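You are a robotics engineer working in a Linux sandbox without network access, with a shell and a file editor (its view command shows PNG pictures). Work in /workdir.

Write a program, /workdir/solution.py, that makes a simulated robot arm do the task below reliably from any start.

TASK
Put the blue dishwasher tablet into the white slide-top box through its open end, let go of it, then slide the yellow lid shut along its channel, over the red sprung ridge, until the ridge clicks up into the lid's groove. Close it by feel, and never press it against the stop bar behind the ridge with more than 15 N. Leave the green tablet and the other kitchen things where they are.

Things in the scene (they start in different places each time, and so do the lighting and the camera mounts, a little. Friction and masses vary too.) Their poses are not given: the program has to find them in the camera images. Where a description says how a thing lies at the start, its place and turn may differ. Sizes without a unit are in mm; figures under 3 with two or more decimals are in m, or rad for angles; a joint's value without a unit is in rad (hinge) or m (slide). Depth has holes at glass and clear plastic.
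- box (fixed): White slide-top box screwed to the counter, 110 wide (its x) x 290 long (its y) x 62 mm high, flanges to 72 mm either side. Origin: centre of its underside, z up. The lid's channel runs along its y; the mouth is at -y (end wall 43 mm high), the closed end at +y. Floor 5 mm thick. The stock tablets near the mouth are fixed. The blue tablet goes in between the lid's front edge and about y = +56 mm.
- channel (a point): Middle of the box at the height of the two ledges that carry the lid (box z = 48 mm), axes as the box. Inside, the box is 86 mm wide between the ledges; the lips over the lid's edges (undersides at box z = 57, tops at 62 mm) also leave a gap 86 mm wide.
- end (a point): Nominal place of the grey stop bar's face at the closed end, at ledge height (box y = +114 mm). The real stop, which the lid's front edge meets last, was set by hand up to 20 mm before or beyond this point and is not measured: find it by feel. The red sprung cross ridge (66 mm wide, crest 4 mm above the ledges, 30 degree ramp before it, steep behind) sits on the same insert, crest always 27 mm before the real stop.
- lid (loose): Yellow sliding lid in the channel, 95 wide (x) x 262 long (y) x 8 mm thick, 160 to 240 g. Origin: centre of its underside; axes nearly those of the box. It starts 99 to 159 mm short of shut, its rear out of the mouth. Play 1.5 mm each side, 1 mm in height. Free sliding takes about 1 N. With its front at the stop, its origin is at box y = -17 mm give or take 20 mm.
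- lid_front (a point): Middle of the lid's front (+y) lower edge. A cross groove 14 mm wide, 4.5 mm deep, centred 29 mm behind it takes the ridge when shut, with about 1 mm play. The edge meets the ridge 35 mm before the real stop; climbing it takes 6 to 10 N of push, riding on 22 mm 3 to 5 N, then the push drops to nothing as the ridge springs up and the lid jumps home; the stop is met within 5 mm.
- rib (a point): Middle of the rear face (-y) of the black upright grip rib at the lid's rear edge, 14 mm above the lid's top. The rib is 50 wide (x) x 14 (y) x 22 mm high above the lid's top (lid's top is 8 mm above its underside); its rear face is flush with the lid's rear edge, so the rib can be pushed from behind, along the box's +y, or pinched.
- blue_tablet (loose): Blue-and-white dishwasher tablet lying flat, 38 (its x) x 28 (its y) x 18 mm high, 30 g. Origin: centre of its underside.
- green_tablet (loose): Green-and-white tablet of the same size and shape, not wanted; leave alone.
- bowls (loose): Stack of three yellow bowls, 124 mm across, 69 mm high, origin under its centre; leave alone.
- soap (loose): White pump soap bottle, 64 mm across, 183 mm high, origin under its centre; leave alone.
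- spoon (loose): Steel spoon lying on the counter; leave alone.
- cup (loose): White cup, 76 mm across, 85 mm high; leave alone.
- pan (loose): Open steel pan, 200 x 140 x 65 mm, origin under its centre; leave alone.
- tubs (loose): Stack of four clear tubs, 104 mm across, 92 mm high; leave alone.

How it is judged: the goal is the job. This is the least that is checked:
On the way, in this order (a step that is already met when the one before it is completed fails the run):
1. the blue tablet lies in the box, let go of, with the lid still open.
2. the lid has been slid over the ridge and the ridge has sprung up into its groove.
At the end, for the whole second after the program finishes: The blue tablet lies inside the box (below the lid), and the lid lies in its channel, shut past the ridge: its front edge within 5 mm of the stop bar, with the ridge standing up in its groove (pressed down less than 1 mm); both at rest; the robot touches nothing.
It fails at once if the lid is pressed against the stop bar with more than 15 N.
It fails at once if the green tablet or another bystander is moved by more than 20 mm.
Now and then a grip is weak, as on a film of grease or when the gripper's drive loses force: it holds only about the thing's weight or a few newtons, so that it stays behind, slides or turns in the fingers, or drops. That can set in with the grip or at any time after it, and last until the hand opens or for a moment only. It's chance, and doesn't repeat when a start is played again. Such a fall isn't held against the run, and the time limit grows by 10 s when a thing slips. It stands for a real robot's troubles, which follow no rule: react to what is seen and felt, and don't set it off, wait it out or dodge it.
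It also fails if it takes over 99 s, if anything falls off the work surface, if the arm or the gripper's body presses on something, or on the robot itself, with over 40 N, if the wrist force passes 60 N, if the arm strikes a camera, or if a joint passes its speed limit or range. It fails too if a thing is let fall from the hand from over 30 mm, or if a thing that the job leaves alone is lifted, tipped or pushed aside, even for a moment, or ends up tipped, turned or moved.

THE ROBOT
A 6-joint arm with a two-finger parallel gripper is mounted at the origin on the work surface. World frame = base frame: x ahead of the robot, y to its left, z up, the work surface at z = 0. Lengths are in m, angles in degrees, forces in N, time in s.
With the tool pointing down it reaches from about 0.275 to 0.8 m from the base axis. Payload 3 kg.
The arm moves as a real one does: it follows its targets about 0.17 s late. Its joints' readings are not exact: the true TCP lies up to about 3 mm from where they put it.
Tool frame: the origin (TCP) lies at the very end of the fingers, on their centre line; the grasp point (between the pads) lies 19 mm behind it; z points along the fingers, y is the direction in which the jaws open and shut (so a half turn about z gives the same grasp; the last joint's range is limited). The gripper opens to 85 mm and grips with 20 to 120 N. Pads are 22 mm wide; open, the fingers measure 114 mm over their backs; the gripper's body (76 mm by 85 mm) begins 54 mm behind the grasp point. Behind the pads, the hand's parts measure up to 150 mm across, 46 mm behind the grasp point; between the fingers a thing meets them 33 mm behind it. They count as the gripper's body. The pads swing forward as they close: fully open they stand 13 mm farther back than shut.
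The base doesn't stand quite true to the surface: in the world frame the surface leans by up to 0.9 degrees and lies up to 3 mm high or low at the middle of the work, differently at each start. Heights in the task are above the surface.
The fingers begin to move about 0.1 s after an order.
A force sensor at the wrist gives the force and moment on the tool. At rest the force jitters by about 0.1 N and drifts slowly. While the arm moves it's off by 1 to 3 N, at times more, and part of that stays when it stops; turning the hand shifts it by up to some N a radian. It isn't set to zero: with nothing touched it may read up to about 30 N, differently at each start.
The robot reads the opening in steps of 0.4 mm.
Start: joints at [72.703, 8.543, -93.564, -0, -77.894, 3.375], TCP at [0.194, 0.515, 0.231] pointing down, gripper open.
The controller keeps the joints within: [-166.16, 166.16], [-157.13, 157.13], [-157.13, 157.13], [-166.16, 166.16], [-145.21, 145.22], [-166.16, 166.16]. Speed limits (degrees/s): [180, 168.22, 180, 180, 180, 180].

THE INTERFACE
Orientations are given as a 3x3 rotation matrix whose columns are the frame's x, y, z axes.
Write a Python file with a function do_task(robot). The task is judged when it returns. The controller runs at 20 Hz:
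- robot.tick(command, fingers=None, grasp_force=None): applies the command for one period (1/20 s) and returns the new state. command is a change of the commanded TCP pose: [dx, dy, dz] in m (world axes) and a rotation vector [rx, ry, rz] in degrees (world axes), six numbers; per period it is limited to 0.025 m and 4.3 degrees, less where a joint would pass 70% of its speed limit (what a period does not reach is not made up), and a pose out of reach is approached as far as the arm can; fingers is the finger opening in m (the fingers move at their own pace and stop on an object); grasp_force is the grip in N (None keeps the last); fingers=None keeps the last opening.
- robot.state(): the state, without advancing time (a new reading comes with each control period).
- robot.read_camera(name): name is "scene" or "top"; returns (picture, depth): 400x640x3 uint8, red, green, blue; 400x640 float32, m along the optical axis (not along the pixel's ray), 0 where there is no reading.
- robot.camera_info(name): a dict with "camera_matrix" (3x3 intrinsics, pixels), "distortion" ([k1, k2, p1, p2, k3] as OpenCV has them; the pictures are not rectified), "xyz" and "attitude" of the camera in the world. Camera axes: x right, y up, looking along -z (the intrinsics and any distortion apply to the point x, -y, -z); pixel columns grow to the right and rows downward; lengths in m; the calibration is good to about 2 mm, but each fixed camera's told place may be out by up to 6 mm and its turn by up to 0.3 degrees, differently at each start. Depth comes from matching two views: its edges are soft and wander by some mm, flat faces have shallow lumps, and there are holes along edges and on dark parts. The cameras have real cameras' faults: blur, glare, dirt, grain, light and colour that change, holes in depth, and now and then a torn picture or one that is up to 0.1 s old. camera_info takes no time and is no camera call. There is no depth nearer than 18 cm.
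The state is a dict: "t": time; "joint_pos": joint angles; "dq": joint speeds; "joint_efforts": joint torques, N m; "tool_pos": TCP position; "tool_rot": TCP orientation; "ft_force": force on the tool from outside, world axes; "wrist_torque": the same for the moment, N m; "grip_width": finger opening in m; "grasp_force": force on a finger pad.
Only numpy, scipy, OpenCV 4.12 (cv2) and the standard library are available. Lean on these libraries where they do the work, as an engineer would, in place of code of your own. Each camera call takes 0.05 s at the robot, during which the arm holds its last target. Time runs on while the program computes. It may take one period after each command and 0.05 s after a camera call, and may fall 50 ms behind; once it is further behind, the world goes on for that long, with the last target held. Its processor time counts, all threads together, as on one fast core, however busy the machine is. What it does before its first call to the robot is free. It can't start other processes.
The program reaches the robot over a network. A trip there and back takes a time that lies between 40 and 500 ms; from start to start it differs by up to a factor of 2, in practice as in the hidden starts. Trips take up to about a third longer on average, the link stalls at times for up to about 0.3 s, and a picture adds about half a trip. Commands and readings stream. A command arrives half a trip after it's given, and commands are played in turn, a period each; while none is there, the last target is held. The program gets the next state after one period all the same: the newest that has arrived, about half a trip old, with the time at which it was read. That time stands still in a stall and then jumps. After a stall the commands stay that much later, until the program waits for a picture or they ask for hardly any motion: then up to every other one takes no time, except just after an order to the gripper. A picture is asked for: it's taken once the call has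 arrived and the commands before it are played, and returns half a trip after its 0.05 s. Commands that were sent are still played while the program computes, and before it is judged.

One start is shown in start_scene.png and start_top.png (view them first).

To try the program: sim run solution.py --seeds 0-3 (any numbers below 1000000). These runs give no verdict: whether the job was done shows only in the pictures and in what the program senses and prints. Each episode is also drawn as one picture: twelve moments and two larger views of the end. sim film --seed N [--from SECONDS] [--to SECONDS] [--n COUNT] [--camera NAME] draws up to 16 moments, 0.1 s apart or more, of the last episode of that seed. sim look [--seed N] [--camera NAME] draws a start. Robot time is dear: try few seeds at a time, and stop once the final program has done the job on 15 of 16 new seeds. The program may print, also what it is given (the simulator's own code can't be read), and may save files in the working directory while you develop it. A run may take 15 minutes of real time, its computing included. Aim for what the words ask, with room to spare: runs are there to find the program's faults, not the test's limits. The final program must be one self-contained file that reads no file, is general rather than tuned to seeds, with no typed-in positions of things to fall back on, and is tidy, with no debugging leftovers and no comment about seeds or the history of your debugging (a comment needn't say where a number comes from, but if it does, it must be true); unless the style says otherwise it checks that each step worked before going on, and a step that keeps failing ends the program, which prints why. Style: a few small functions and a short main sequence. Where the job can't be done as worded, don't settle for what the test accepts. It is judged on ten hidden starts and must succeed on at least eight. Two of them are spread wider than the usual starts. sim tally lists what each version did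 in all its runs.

View /workdir/start_scene.png

View /workdir/start_top.png

```bash
cd /workdir; ls -la; sim --help; sim run --help; sim film --help; sim look --help; nproc; python3 -c "import matplotlib; print(matplotlib.__version__)"
```

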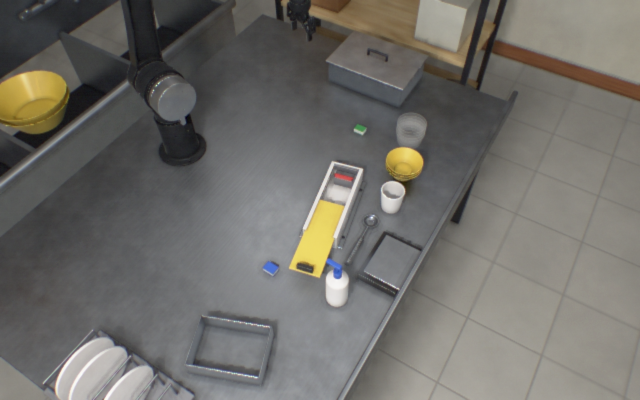

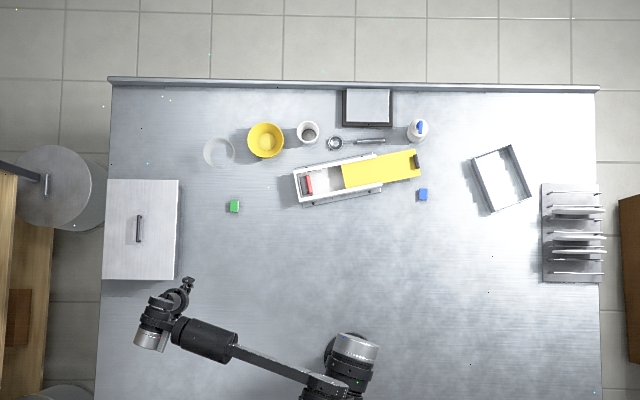

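```text
total 608
drwxr-xr-x  3 agent agent   4096 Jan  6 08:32 .
drwxr-xr-x 23 root  root    4096 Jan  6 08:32 ..
drwxr-xr-x  2 agent agent   4096 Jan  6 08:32 pics
-rw-r--r--  1 agent agent 301944 Jan  1  1970 start_scene.png
-rw-r--r--  1 agent agent 306757 Jan  1  1970 start_top.png
usage: sim [-h] {run,look,film,tally} ...

positional arguments:
  {run,look,film,tally}

options:
  -h, --help            show this help message and exit
usage: sim run [-h] [--seeds SEEDS] [--film] program

positional arguments:
  program

options:
  -h, --help     show this help message and exit
  --seeds SEEDS
  --film
usage: sim film [-h] [--seed SEED] [--from START] [--to STOP] [--n N]
                [--camera CAMERA]

options:
  -h, --help       show this help message and exit
  --seed SEED
  --from START
  --to STOP
  --n N
  --camera CAMERA
usage: sim look [-h] [--seed SEED] [--camera CAMERA]

options:
  -h, --help       show this help message and exit
  --seed SEED
  --camera CAMERA
4
Traceback (most recent call last):
  File "<string>", line 1, in <module>
    import matplotlib; print(matplotlib.__version__)
    ^^^^^^^^^^^^^^^^^
ModuleNotFoundError: No module named 'matplotlib'
```

```bash
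cd /workdir; mkdir -p data; cat > cap.py <<'E'
import numpy as np, pickle, time, os
def do_task(robot):
    d={'state':robot.state()}
    for n in ('top','scene'):
        d[n+'_info']=robot.camera_info(n)
        d[n]=[robot.read_camera(n) for _ in range(4)]
        print(n, robot.state()['t'])
    k=len(os.listdir('data'))
    print(d['state'], d['top_info'], d['scene_info'])
    pickle.dump(d,open('data/c%d_%d.pkl'%(k,int(abs(d['top_info']['xyz'][0])*1e6)),'wb'))
E
time sim run cap.py --seeds 0-5; ls data pics
```

```text
seed 0: ran (4.04 s)
  peaks (forces smoothed over 0.04 s; joint_speed as a share of its limit): {'wrist_N': 0.02, 'joint_speed': 0.0}
  printed:
    top 1.2667
    scene 2.65
    {'t': 0.0, 'joint_pos': array([ 7.27016368e+01,  8.57157078e+00, -9.35930238e+01,  4.99529951e-03,
           -7.78934673e+01,  3.37193577e+00]), 'dq': array([ 0.02702808, -0.00907168, -0.0467692 , -0.02273428, -0.00651637,
            0.01098487]), 'joint_efforts': array([-1.93720827e-02, -3.49839553e+01,  2.00894945e+01, -7.18732872e-01,
           -2.10936933e-02,  9.88251547e-03]), 'tool_pos': array([0.19405993, 0.51437987, 0.23077036]), 'tool_rot': array([[ 3.53006834e-01,  9.35620665e-01, -3.82713062e-04],
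           [ 9.35620191e-01, -3.53007040e-01, -9.42187855e-04],
           [-1.01663083e-03, -2.54753163e-05, -9.99999483e-01]]), 'ft_force': array([ 2.53354808,  4.78562683, -8.01057566]), 'wrist_torque': array([ 0.11624998, -0.1493362 , -0.05098631]), 'grasp_force': 0.0, 'grip_width': 0.085442} {'camera_matrix': array([[760.6,   0. , 347.9],
           [  0. , 760.6, 188.9],
           [  0. ,   0. ,   1. ]]), 'distortion': array([0.0874, 0.    , 0.    , 0.    , 0.    ]), 'xyz': array([ 0.25239895, -0.02469736,  2.61302866]), 'attitude': array([[-0.00733133,  0.99106758, -0.13315893],
           [-0.99993666, -0.00840303, -0.00748809],
           [-0.00854015,  0.13309559,  0.99106641]])} {'camera_matrix': array([[508.73333333,   0.        , 319.14444444],
           [  0.        , 508.5       , 198.42222222],
           [  0.        ,   0.        ,   1.        ]]), 'distortion': array([0., 0., 0., 0., 0.]), 'xyz': array([ 1.10449487, -0.83862427,  1.38562844]), 'attitude': array([[ 0.84777119, -0.42485514,  0.317462  ],
           [ 0.53034489,  0.67426941, -0.51390181],
           [ 0.0042789 ,  0.6040355 ,  0.79694593]])}
seed 1: ran (3.32 s)
  peaks (forces smoothed over 0.04 s; joint_speed as a share of its limit): {'wrist_N': 0.02, 'joint_speed': 0.0}
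  printed:
    top 0.925
    scene 1.95
    {'t': 0.0, 'joint_pos': array([ 7.27036073e+01,  8.57237305e+00, -9.35949586e+01,  3.84585376e-03,
           -7.78933667e+01,  3.37536248e+00]), 'dq': array([-0.00595184,  0.01499076, -0.03371119,  0.0118785 ,  0.08299826,
            0.02469878]), 'joint_efforts': array([-3.06578783e-01, -3.45570855e+01,  2.53852528e+01, -7.36078209e-01,
            3.34791521e-02,  2.28933945e-02]), 'tool_pos': array([0.19404395, 0.51437103, 0.23074703]), 'tool_rot': array([[ 3.53026663e-01,  9.35613185e-01, -3.77633111e-04],
           [ 9.35612659e-01, -3.53026865e-01, -9.91966991e-04],
           [-1.06141203e-03, -3.12752236e-06, -9.99999437e-01]]), 'ft_force': array([ 0.68949271, -4.62206344, -2.06724834]), 'wrist_torque': array([-0.03703088,  0.02687302, -0.05121294]), 'grasp_force': 0.0, 'grip_width': 0.085442} {'camera_matrix': array([[760.6,   0. , 347.9],
           [  0. , 760.6, 188.9],
           [  0. ,   0. ,   1. ]]), 'distortion': array([0.0874, 0.    , 0.    , 0.    , 0.    ]), 'xyz': array([0.26693374, 0.00985642, 2.63553086]), 'attitude': array([[-0.02008234,  0.99200377, -0.12460027],
           [-0.99978652, -0.02053139, -0.00232078],
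           [-0.00486044,  0.12452706,  0.99220431]])} {'camera_matrix': array([[508.73333333,   0.        , 319.14444444],
           [  0.        , 508.5       , 198.42222222],
           [  0.        ,   0.        ,   1.        ]]), 'distortion': array([0., 0., 0., 0., 0.]), 'xyz': array([ 1.12366914, -0.84733259,  1.34571352]), 'attitude': array([[ 0.85164584, -0.40768442,  0.32938243],
           [ 0.5240956 ,  0.6681962 , -0.5280508 ],
           [-0.00481401,  0.62234014,  0.78273212]])}
seed 2: ran (3.66 s)
  peaks (forces smoothed over 0.04 s; joint_speed as a share of its limit): {'wrist_N': 0.04, 'joint_speed': 0.0}
  printed:
    top 1.0917
    scene 2.275
    {'t': 0.0, 'joint_pos': array([ 7.27045098e+01,  8.57289024e+00, -9.35939592e+01,  4.83863485e-03,
           -7.78944540e+01,  3.37639997e+00]), 'dq': array([-0.02076868, -0.01907108,  0.01454794, -0.00984026,  0.00335096,
           -0.03260085]), 'joint_efforts': array([ 4.90584023e-02, -3.51417661e+01,  2.52410866e+01, -7.14050544e-01,
           -2.51701966e-02, -1.76404442e-02]), 'tool_pos': array([0.19403091, 0.51437637, 0.23074982]), 'tool_rot': array([[ 3.53032261e-01,  9.35611065e-01, -3.96932958e-04],
           [ 9.35610534e-01, -3.53032484e-01, -9.97017851e-04],
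           [-1.07295116e-03, -1.93951899e-05, -9.99999424e-01]]), 'ft_force': array([-0.19017651, -1.71213934, -6.8903701 ]), 'wrist_torque': array([ 0.06152581,  0.09457943, -0.02319002]), 'grasp_force': 0.0, 'grip_width': 0.085442} {'camera_matrix': array([[760.6,   0. , 347.9],
           [  0. , 760.6, 188.9],
           [  0. ,   0. ,   1. ]]), 'distortion': array([0.0874, 0.    , 0.    , 0.    , 0.    ]), 'xyz': array([ 0.23868056, -0.00279113,  2.63534508]), 'attitude': array([[ 1.45152947e-02,  9.90050408e-01, -1.39962477e-01],
           [-9.99891259e-01,  1.47367760e-02,  5.46109155e-04],
           [ 2.60327126e-03,  1.39939330e-01,  9.90156658e-01]])} {'camera_matrix': array([[508.73333333,   0.        , 319.14444444],
           [  0.        , 508.5       , 198.42222222],
           [  0.        ,   0.        ,   1.        ]]), 'distortion': array([0., 0., 0., 0., 0.]), 'xyz': array([ 1.11980952, -0.83514895,  1.36799002]), 'attitude': array([[ 0.85116266, -0.41582716,  0.32032778],
           [ 0.52485849,  0.68209282, -0.50918852],
           [-0.00675886,  0.60152902,  0.79882236]])}
seed 3: ran (3.74 s)
  peaks (forces smoothed over 0.04 s; joint_speed as a share of its limit): {'wrist_N': 0.02, 'joint_speed': 0.0}
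  printed:
    top 1.125
    scene 2.35
    {'t': 0.0, 'joint_pos': array([ 7.27024860e+01,  8.57258379e+00, -9.35952717e+01,  4.49258466e-03,
           -7.78913426e+01,  3.37468827e+00]), 'dq': array([-0.01143661,  0.01820152,  0.01890107,  0.01573707, -0.04056571,
           -0.01809086]), 'joint_efforts': array([ 3.59506916e-01, -3.50965324e+01,  2.00768594e+01, -6.57554699e-01,
           -8.85798748e-03, -3.52811023e-03]), 'tool_pos': array([0.19405323, 0.51437651, 0.23074175]), 'tool_rot': array([[ 3.53036188e-01,  9.35609590e-01, -3.80403569e-04],
           [ 9.35609094e-01, -3.53036393e-01, -9.63677116e-04],
           [-1.03592186e-03, -1.56961424e-05, -9.99999463e-01]]), 'ft_force': array([2.27701905, 0.03487613, 0.29864867]), 'wrist_torque': array([-0.00838508, -0.02874948, -0.00725972]), 'grasp_force': 0.0, 'grip_width': 0.085442} {'camera_matrix': array([[760.6,   0. , 347.9],
           [  0. , 760.6, 188.9],
           [  0. ,   0. ,   1. ]]), 'distortion': array([0.0874, 0.    , 0.    , 0.    , 0.    ]), 'xyz': array([ 0.21943498, -0.00353098,  2.63014825]), 'attitude': array([[ 0.02329294,  0.99033994, -0.13669028],
           [-0.99972131,  0.02254889, -0.00698945],
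           [-0.00383972,  0.13681499,  0.99058918]])} {'camera_matrix': array([[508.73333333,   0.        , 319.14444444],
           [  0.        , 508.5       , 198.42222222],
           [  0.        ,   0.        ,   1.        ]]), 'distortion': array([0., 0., 0., 0., 0.]), 'xyz': array([ 1.10213717, -0.8422617 ,  1.37895117]), 'attitude': array([[ 0.84552076, -0.43524999,  0.30927671],
           [ 0.53381959,  0.67664862, -0.50713242],
           [ 0.01145772,  0.59388895,  0.80446543]])}
seed 4: ran (3.82 s)
  peaks (forces smoothed over 0.04 s; joint_speed as a share of its limit): {'wrist_N': 0.02, 'joint_speed': 0.0}
  printed:
    top 1.1583
    scene 2.425
    {'t': 0.0, 'joint_pos': array([ 7.27036734e+01,  8.57240740e+00, -9.35945108e+01,  5.84845952e-03,
           -7.78930900e+01,  3.37458988e+00]), 'dq': array([ 0.00761608,  0.00661464, -0.00837429, -0.00745155, -0.04468164,
           -0.0019379 ]), 'joint_efforts': array([-2.16236153e-01, -3.45740734e+01,  2.53735294e+01, -7.21948105e-01,
           -1.19655336e-02, -1.33485965e-02]), 'tool_pos': array([0.19403429, 0.51437875, 0.23074883]), 'tool_rot': array([[ 3.53019829e-01,  9.35615752e-01, -4.06679770e-04],
           [ 9.35615249e-01, -3.53020061e-01, -9.70305685e-04],
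           [-1.05139940e-03, -3.79586475e-05, -9.99999447e-01]]), 'ft_force': array([-5.71692297, -0.51820688, -1.70625949]), 'wrist_torque': array([ 0.00520823,  0.17528072, -0.04839618]), 'grasp_force': 0.0, 'grip_width': 0.085442} {'camera_matrix': array([[760.6,   0. , 347.9],
           [  0. , 760.6, 188.9],
           [  0. ,   0. ,   1. ]]), 'distortion': array([0.0874, 0.    , 0.    , 0.    , 0.    ]), 'xyz': array([2.58507528e-01, 1.56580331e-03, 2.64087455e+00]), 'attitude': array([[ 0.01192549,  0.99156331, -0.1290736 ],
           [-0.99992585,  0.01150723, -0.00398576],
           [-0.00246686,  0.12911156,  0.99162701]])} {'camera_matrix': array([[508.73333333,   0.        , 319.14444444],
           [  0.        , 508.5       , 198.42222222],
           [  0.        ,   0.        ,   1.        ]]), 'distortion': array([0., 0., 0., 0., 0.]), 'xyz': array([ 1.13236675, -0.80758311,  1.37715366]), 'attitude': array([[ 0.84003772, -0.42012674,  0.34326396],
           [ 0.54225234,  0.67035074, -0.5065494 ],
           [-0.0172923 ,  0.61165629,  0.79093461]])}
seed 5: ran (3.16 s)
  peaks (forces smoothed over 0.04 s; joint_speed as a share of its limit): {'wrist_N': 0.02, 'joint_speed': 0.0}
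  printed:
    top 0.875
    scene 1.8
    {'t': 0.0, 'joint_pos': array([ 7.27035417e+01,  8.57157484e+00, -9.35946394e+01,  2.76334844e-03,
           -7.78924941e+01,  3.37297621e+00]), 'dq': array([ 0.01333221,  0.04592623,  0.00364684, -0.02384979, -0.01475237,
           -0.00950921]), 'joint_efforts': array([-3.53396047e-02, -2.57883471e+01,  2.51965512e+01, -7.00400330e-01,
           -5.70192890e-02,  1.14386639e-02]), 'tool_pos': array([0.19405258, 0.51437684, 0.23075835]), 'tool_rot': array([[ 3.52985071e-01,  9.35628889e-01, -3.49669835e-04],
           [ 9.35628392e-01, -3.52985244e-01, -9.64296971e-04],
           [-1.02565240e-03,  1.32214094e-05, -9.99999474e-01]]), 'ft_force': array([ 1.06022568, -5.61616216, -1.11074431]), 'wrist_torque': array([-0.35035811, -0.11472077,  0.23083286]), 'grasp_force': 0.0, 'grip_width': 0.085442} {'camera_matrix': array([[760.6,   0. , 347.9],
           [  0. , 760.6, 188.9],
           [  0. ,   0. ,   1. ]]), 'distortion': array([0.0874, 0.    , 0.    , 0.    , 0.    ]), 'xyz': array([ 0.24489366, -0.01426901,  2.62173769]), 'attitude': array([[-0.016129  ,  0.99120608, -0.13134061],
           [-0.99984889, -0.01684076, -0.00431011],
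           [-0.00648408,  0.13125124,  0.99132793]])} {'camera_matrix': array([[508.73333333,   0.        , 319.14444444],
           [  0.        , 508.5       , 198.42222222],
           [  0.        ,   0.        ,   1.        ]]), 'distortion': array([0., 0., 0., 0., 0.]), 'xyz': array([ 1.11083753, -0.85689046,  1.36393893]), 'attitude': array([[ 0.84619375, -0.43054629,  0.31398412],
           [ 0.5325833 ,  0.66381757, -0.52507262],
           [ 0.01763989,  0.61153587,  0.79102005]])}
6 run
data:
c0_238680.pkl
c1_266933.pkl
c2_219434.pkl
c3_252398.pkl
c4_244893.pkl
c5_258507.pkl

pics:

real	0m13.285s
user	0m0.023s
sys	0m0.004s
```

```bash
cd /workdir; ls pics; cat > v.py <<'E'
import pickle,glob,cv2,numpy as np
fs=sorted(glob.glob('data/c*.pkl'))
ims=[]
for f in fs:
    d=pickle.load(open(f,'rb'))
    ims.append(np.hstack([d['top'][0][0],d['scene'][0][0]]))
cv2.imwrite('a.png',np.vstack(ims[:3])[...,::-1]);cv2.imwrite('b.png',np.vstack(ims[3:6])[...,::-1])
d=pickle.load(open(fs[0],'rb'))
rows=[]
for n,(x,y) in (('top',(260,110)),('scene',(240,130))):
    im,dp=d[n][0]
    c=im[y:y+160,x:x+200];z=dp[y:y+160,x:x+200]
    lo,hi=np.percentile(z[z>0],[1,99])
    zc=cv2.applyColorMap(np.clip((z-lo)/(hi-lo)*255,0,255).astype('u1'),cv2.COLORMAP_JET);zc[z==0]=0
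    rows.append(cv2.resize(np.hstack([c[...,::-1],zc]),None,fx=4,fy=4,interpolation=cv2.INTER_NEAREST))
cv2.imwrite('c.png',np.vstack(rows))
E
python3 v.py
```

View /workdir/a.png

View /workdir/b.png

View /workdir/c.png

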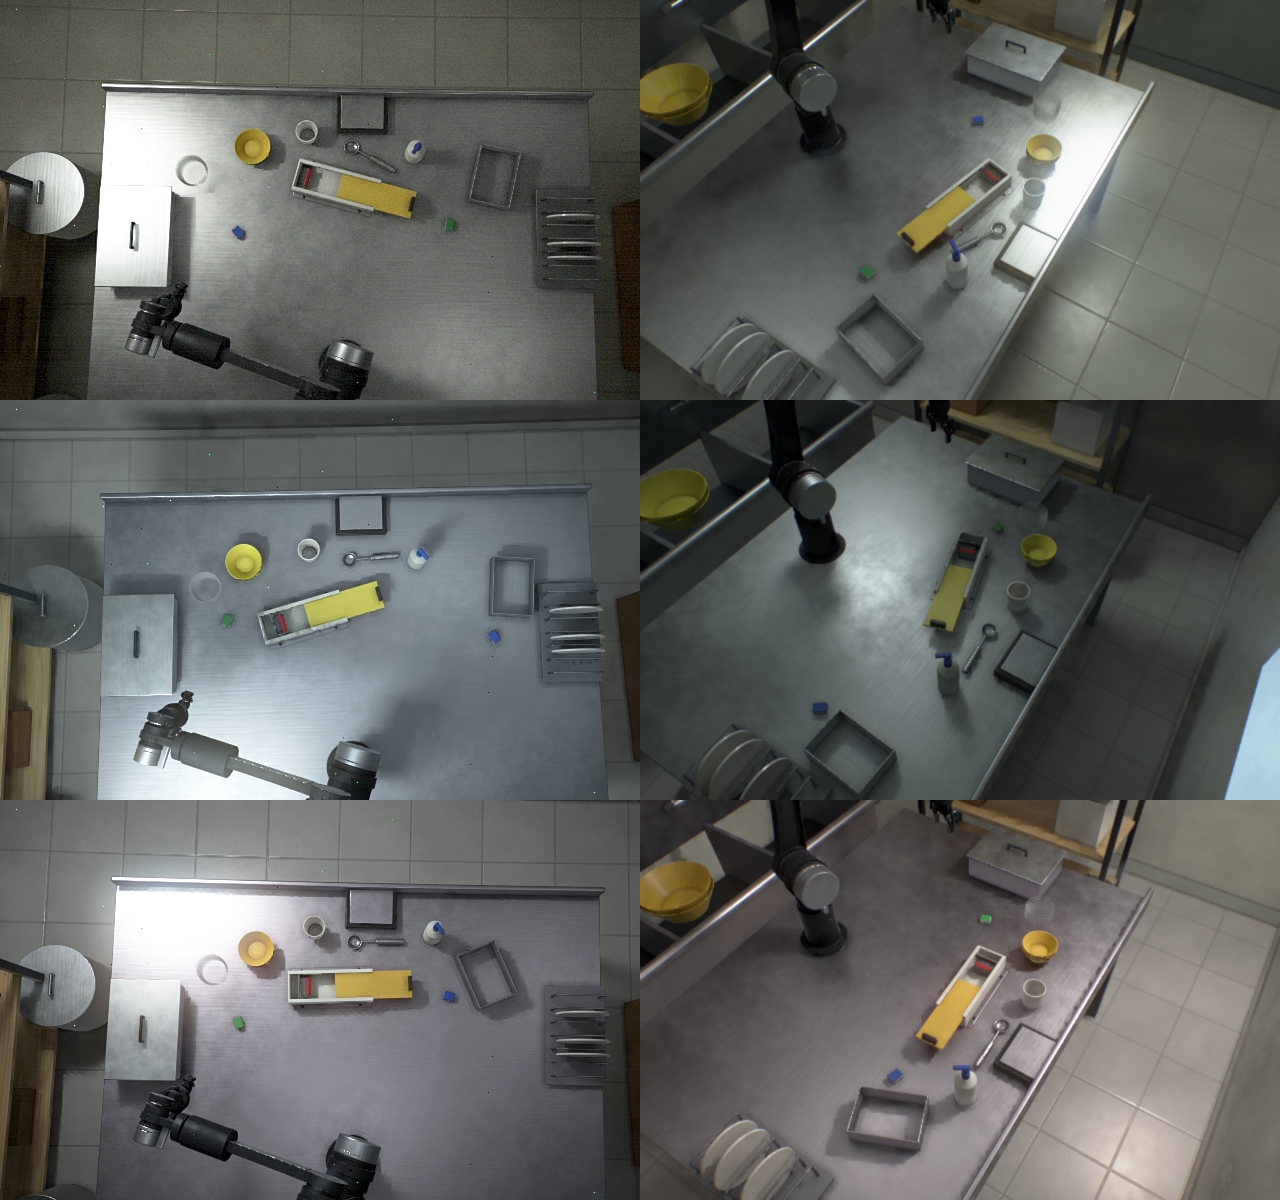

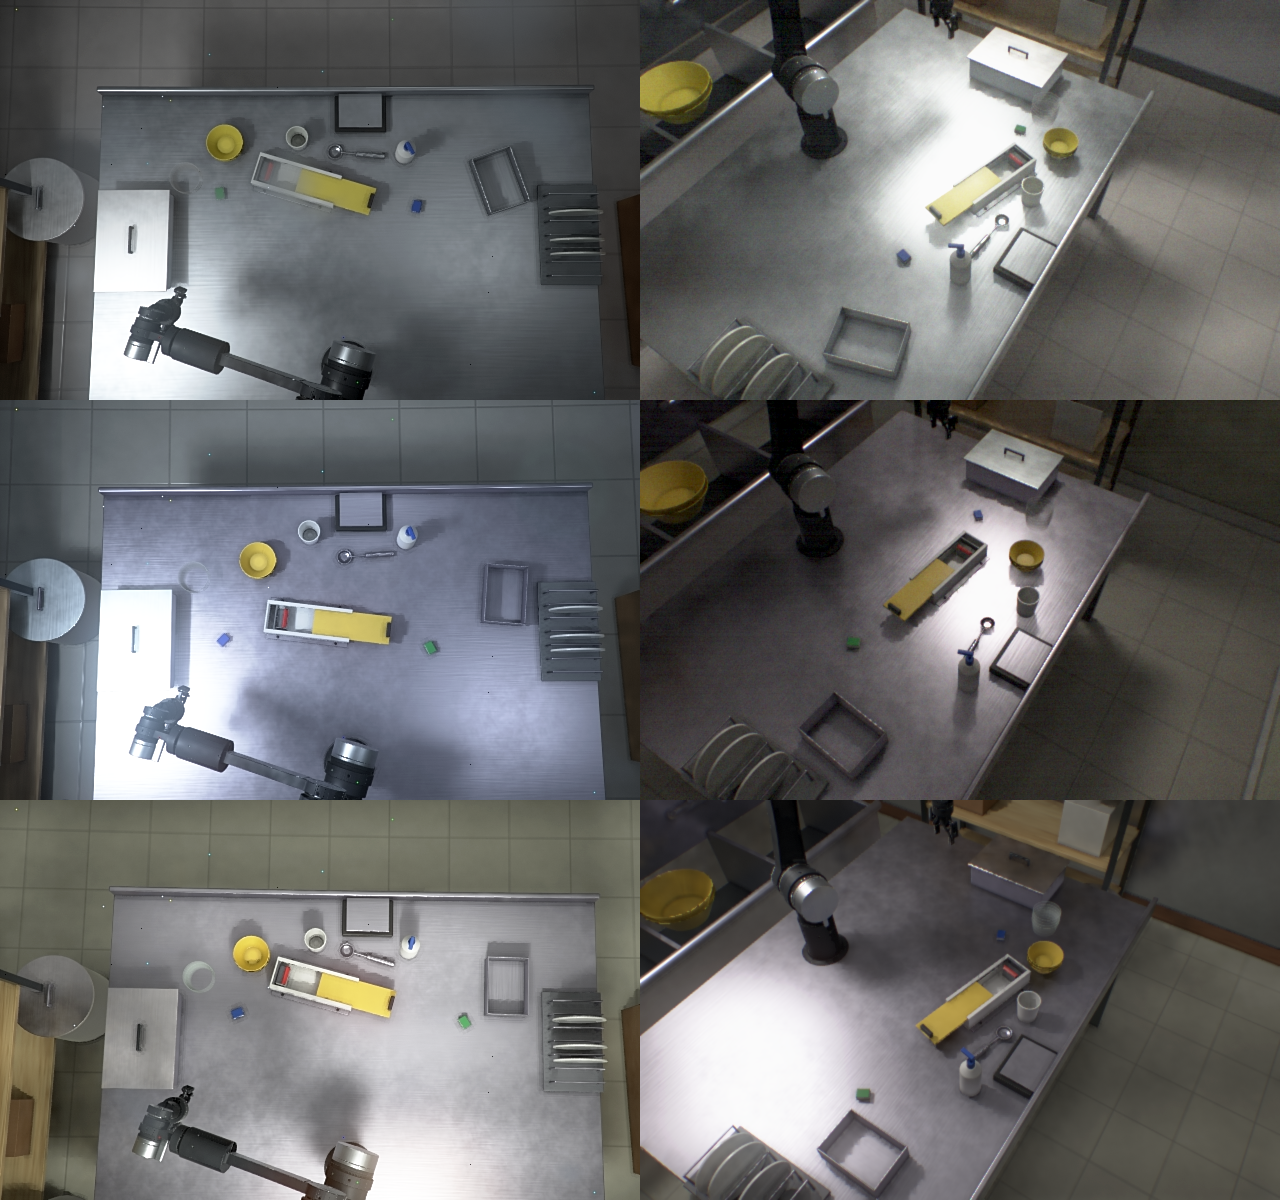

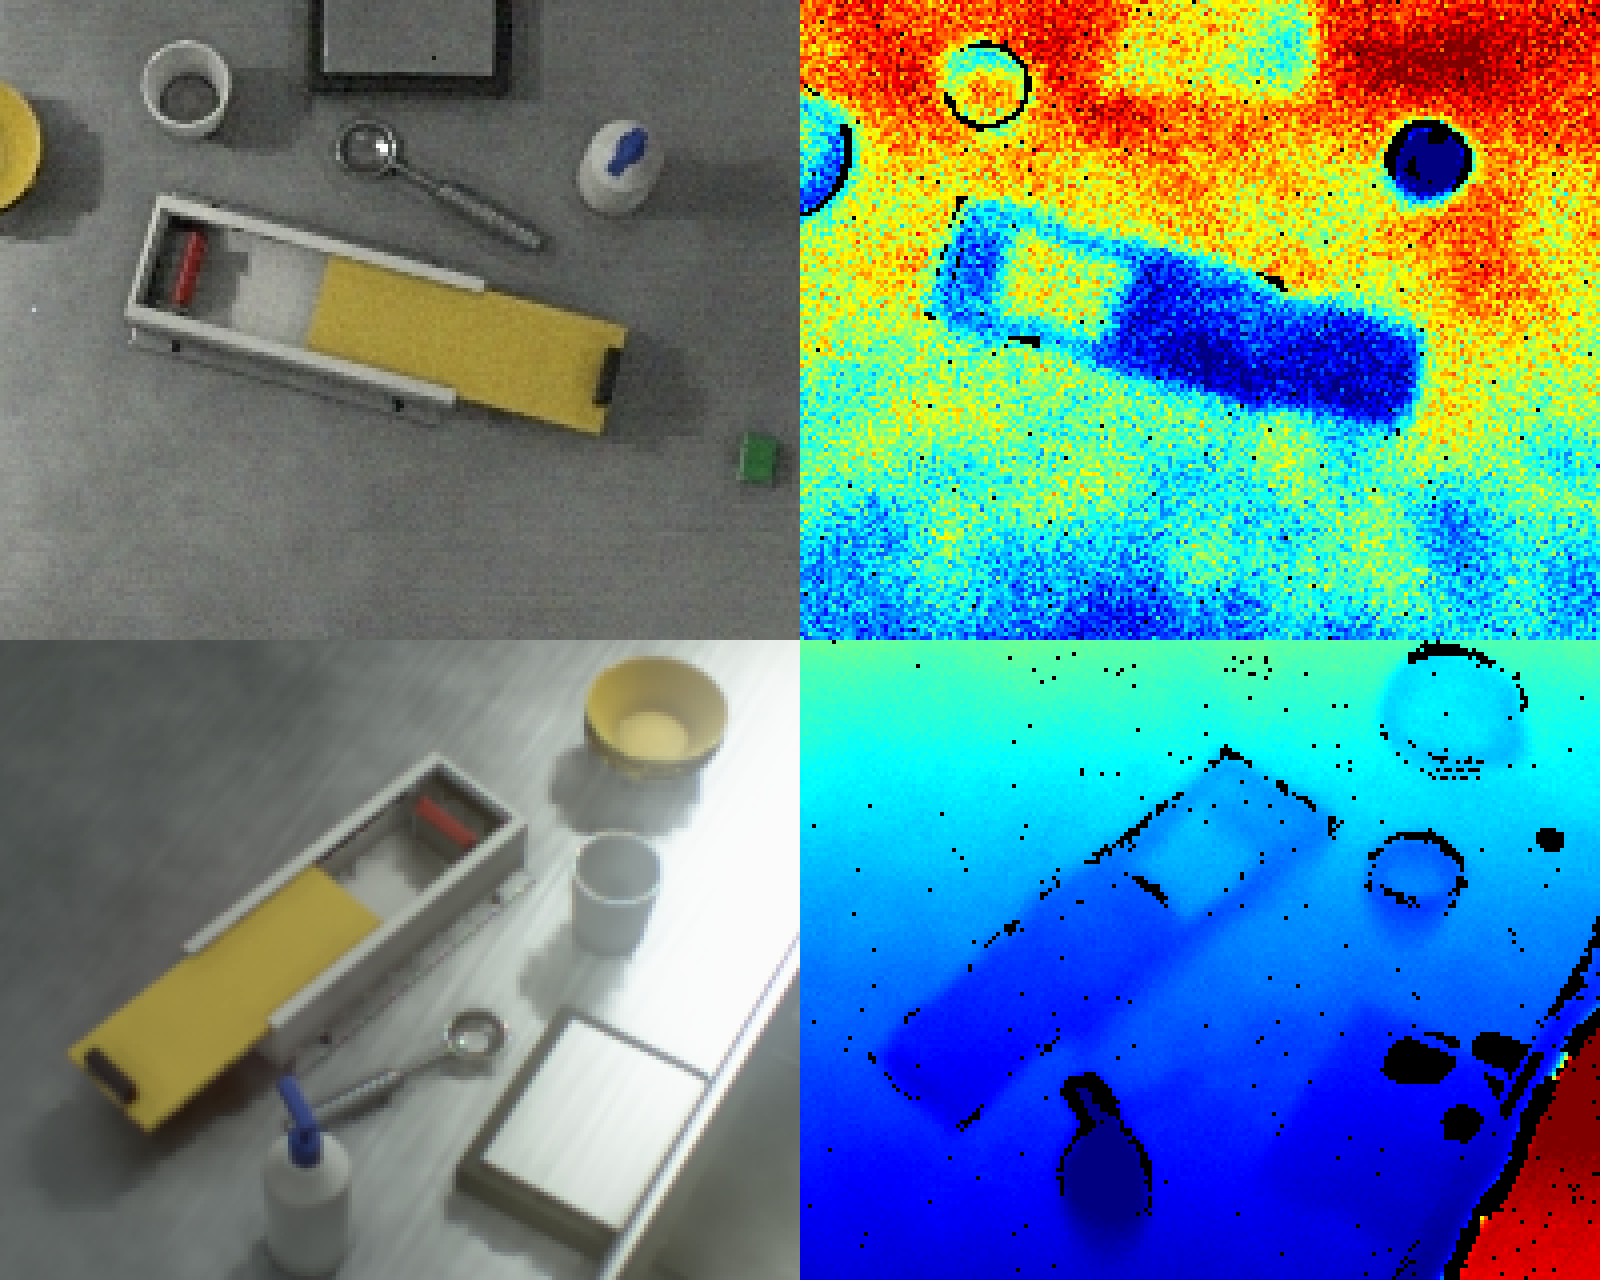

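```bash
cd /workdir; cat > per.py <<'E'
import pickle,glob,cv2,numpy as np
def project(info,P):
    R=np.diag([1,-1,-1])@info['attitude'].T
    q=(P.reshape(-1,3)-info['xyz'])@R.T
    u=q[:,:2]/q[:,2:]; u=u*(1+info['distortion'][0]*(u**2).sum(1,keepdims=True))
    K=info['camera_matrix']
    return (u*np.diag(K)[:2]+K[:2,2]).reshape(P.shape[:-1]+(2,))
def ortho(info,im,z,c,half,res):
    xs=c[0]-np.arange(-half[0],half[0],res); ys=c[1]-np.arange(-half[1],half[1],res)
    X,Y=np.meshgrid(xs,ys,indexing='ij')
    uv=project(info,np.dstack([X,Y,np.full_like(X,z)])).astype('f4')
    return cv2.remap(im,uv[...,0],uv[...,1],cv2.INTER_CUBIC)
def cloud(info,dp):
    v,u=np.mgrid[:400,:640]
    n=cv2.undistortPoints(np.dstack([u,v]).reshape(-1,1,2).astype('f4'),info['camera_matrix'],info['distortion']).reshape(400,640,2)
    return (np.dstack([n[...,0],-n[...,1],-np.ones((400,640))])*dp[...,None])@info['attitude'].T+info['xyz']
if __name__=='__main__':
  rows=[]
  for f in sorted(glob.glob('data/c*.pkl')):
    d=pickle.load(open(f,'rb')); row=[]
    for n in('top','scene'):
        im=np.median([a for a,b in d[n]],0).astype('f4')
        row.append(ortho(d[n+'_info'],im,.056,(.56,0),(.16,.55),.00125))
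        P=cloud(d[n+'_info'],np.median([b for a,b in d[n]],0))
        m=(P[...,0]>.2)&(P[...,0]<.7)&(abs(P[...,1])<.5)&(abs(P[...,2])<.03)
        Q=P[m];A=np.c_[Q[:,0]-.5,Q[:,1],np.ones(len(Q))];k=np.ones(len(Q),bool)
        for i in range(5):
            c=np.linalg.lstsq(A[k],Q[k,2],rcond=None)[0];r=Q[:,2]-A@c;k=abs(r)<2.5*r[k].std()
        print(f,n,np.degrees(c[:2]).round(2),(c[2]*1e3).round(1),(r[k].std()*1e3).round(1))
    rows.append(np.hstack(row))
  cv2.imwrite('a.png',np.clip(np.vstack(rows),0,255).astype('u1')[...,::-1])
E
python3 per.py
```

View /workdir/a.png

```text
data/c0_238680.pkl top [0.45 0.7 ] 1.9 7.6
data/c0_238680.pkl scene [0.31 0.94] -0.7 3.5
data/c1_266933.pkl top [-0.97  0.06] 11.1 7.5
data/c1_266933.pkl scene [-0.7   0.19] 3.7 3.4
data/c2_219434.pkl top [ 0.77 -0.12] 5.6 7.6
data/c2_219434.pkl scene [1.2  0.03] -4.6 3.4
data/c3_252398.pkl top [0.13 0.56] 10.2 7.6
data/c3_252398.pkl scene [-0.07  0.73] 16.8 3.2
data/c4_244893.pkl top [0.19 0.75] -6.0 7.6
data/c4_244893.pkl scene [-0.02  0.61] 0.7 3.2
data/c5_258507.pkl top [-0.42 -0.25] 15.5 7.2
data/c5_258507.pkl scene [-0.5  -0.19] 11.7 3.4
```

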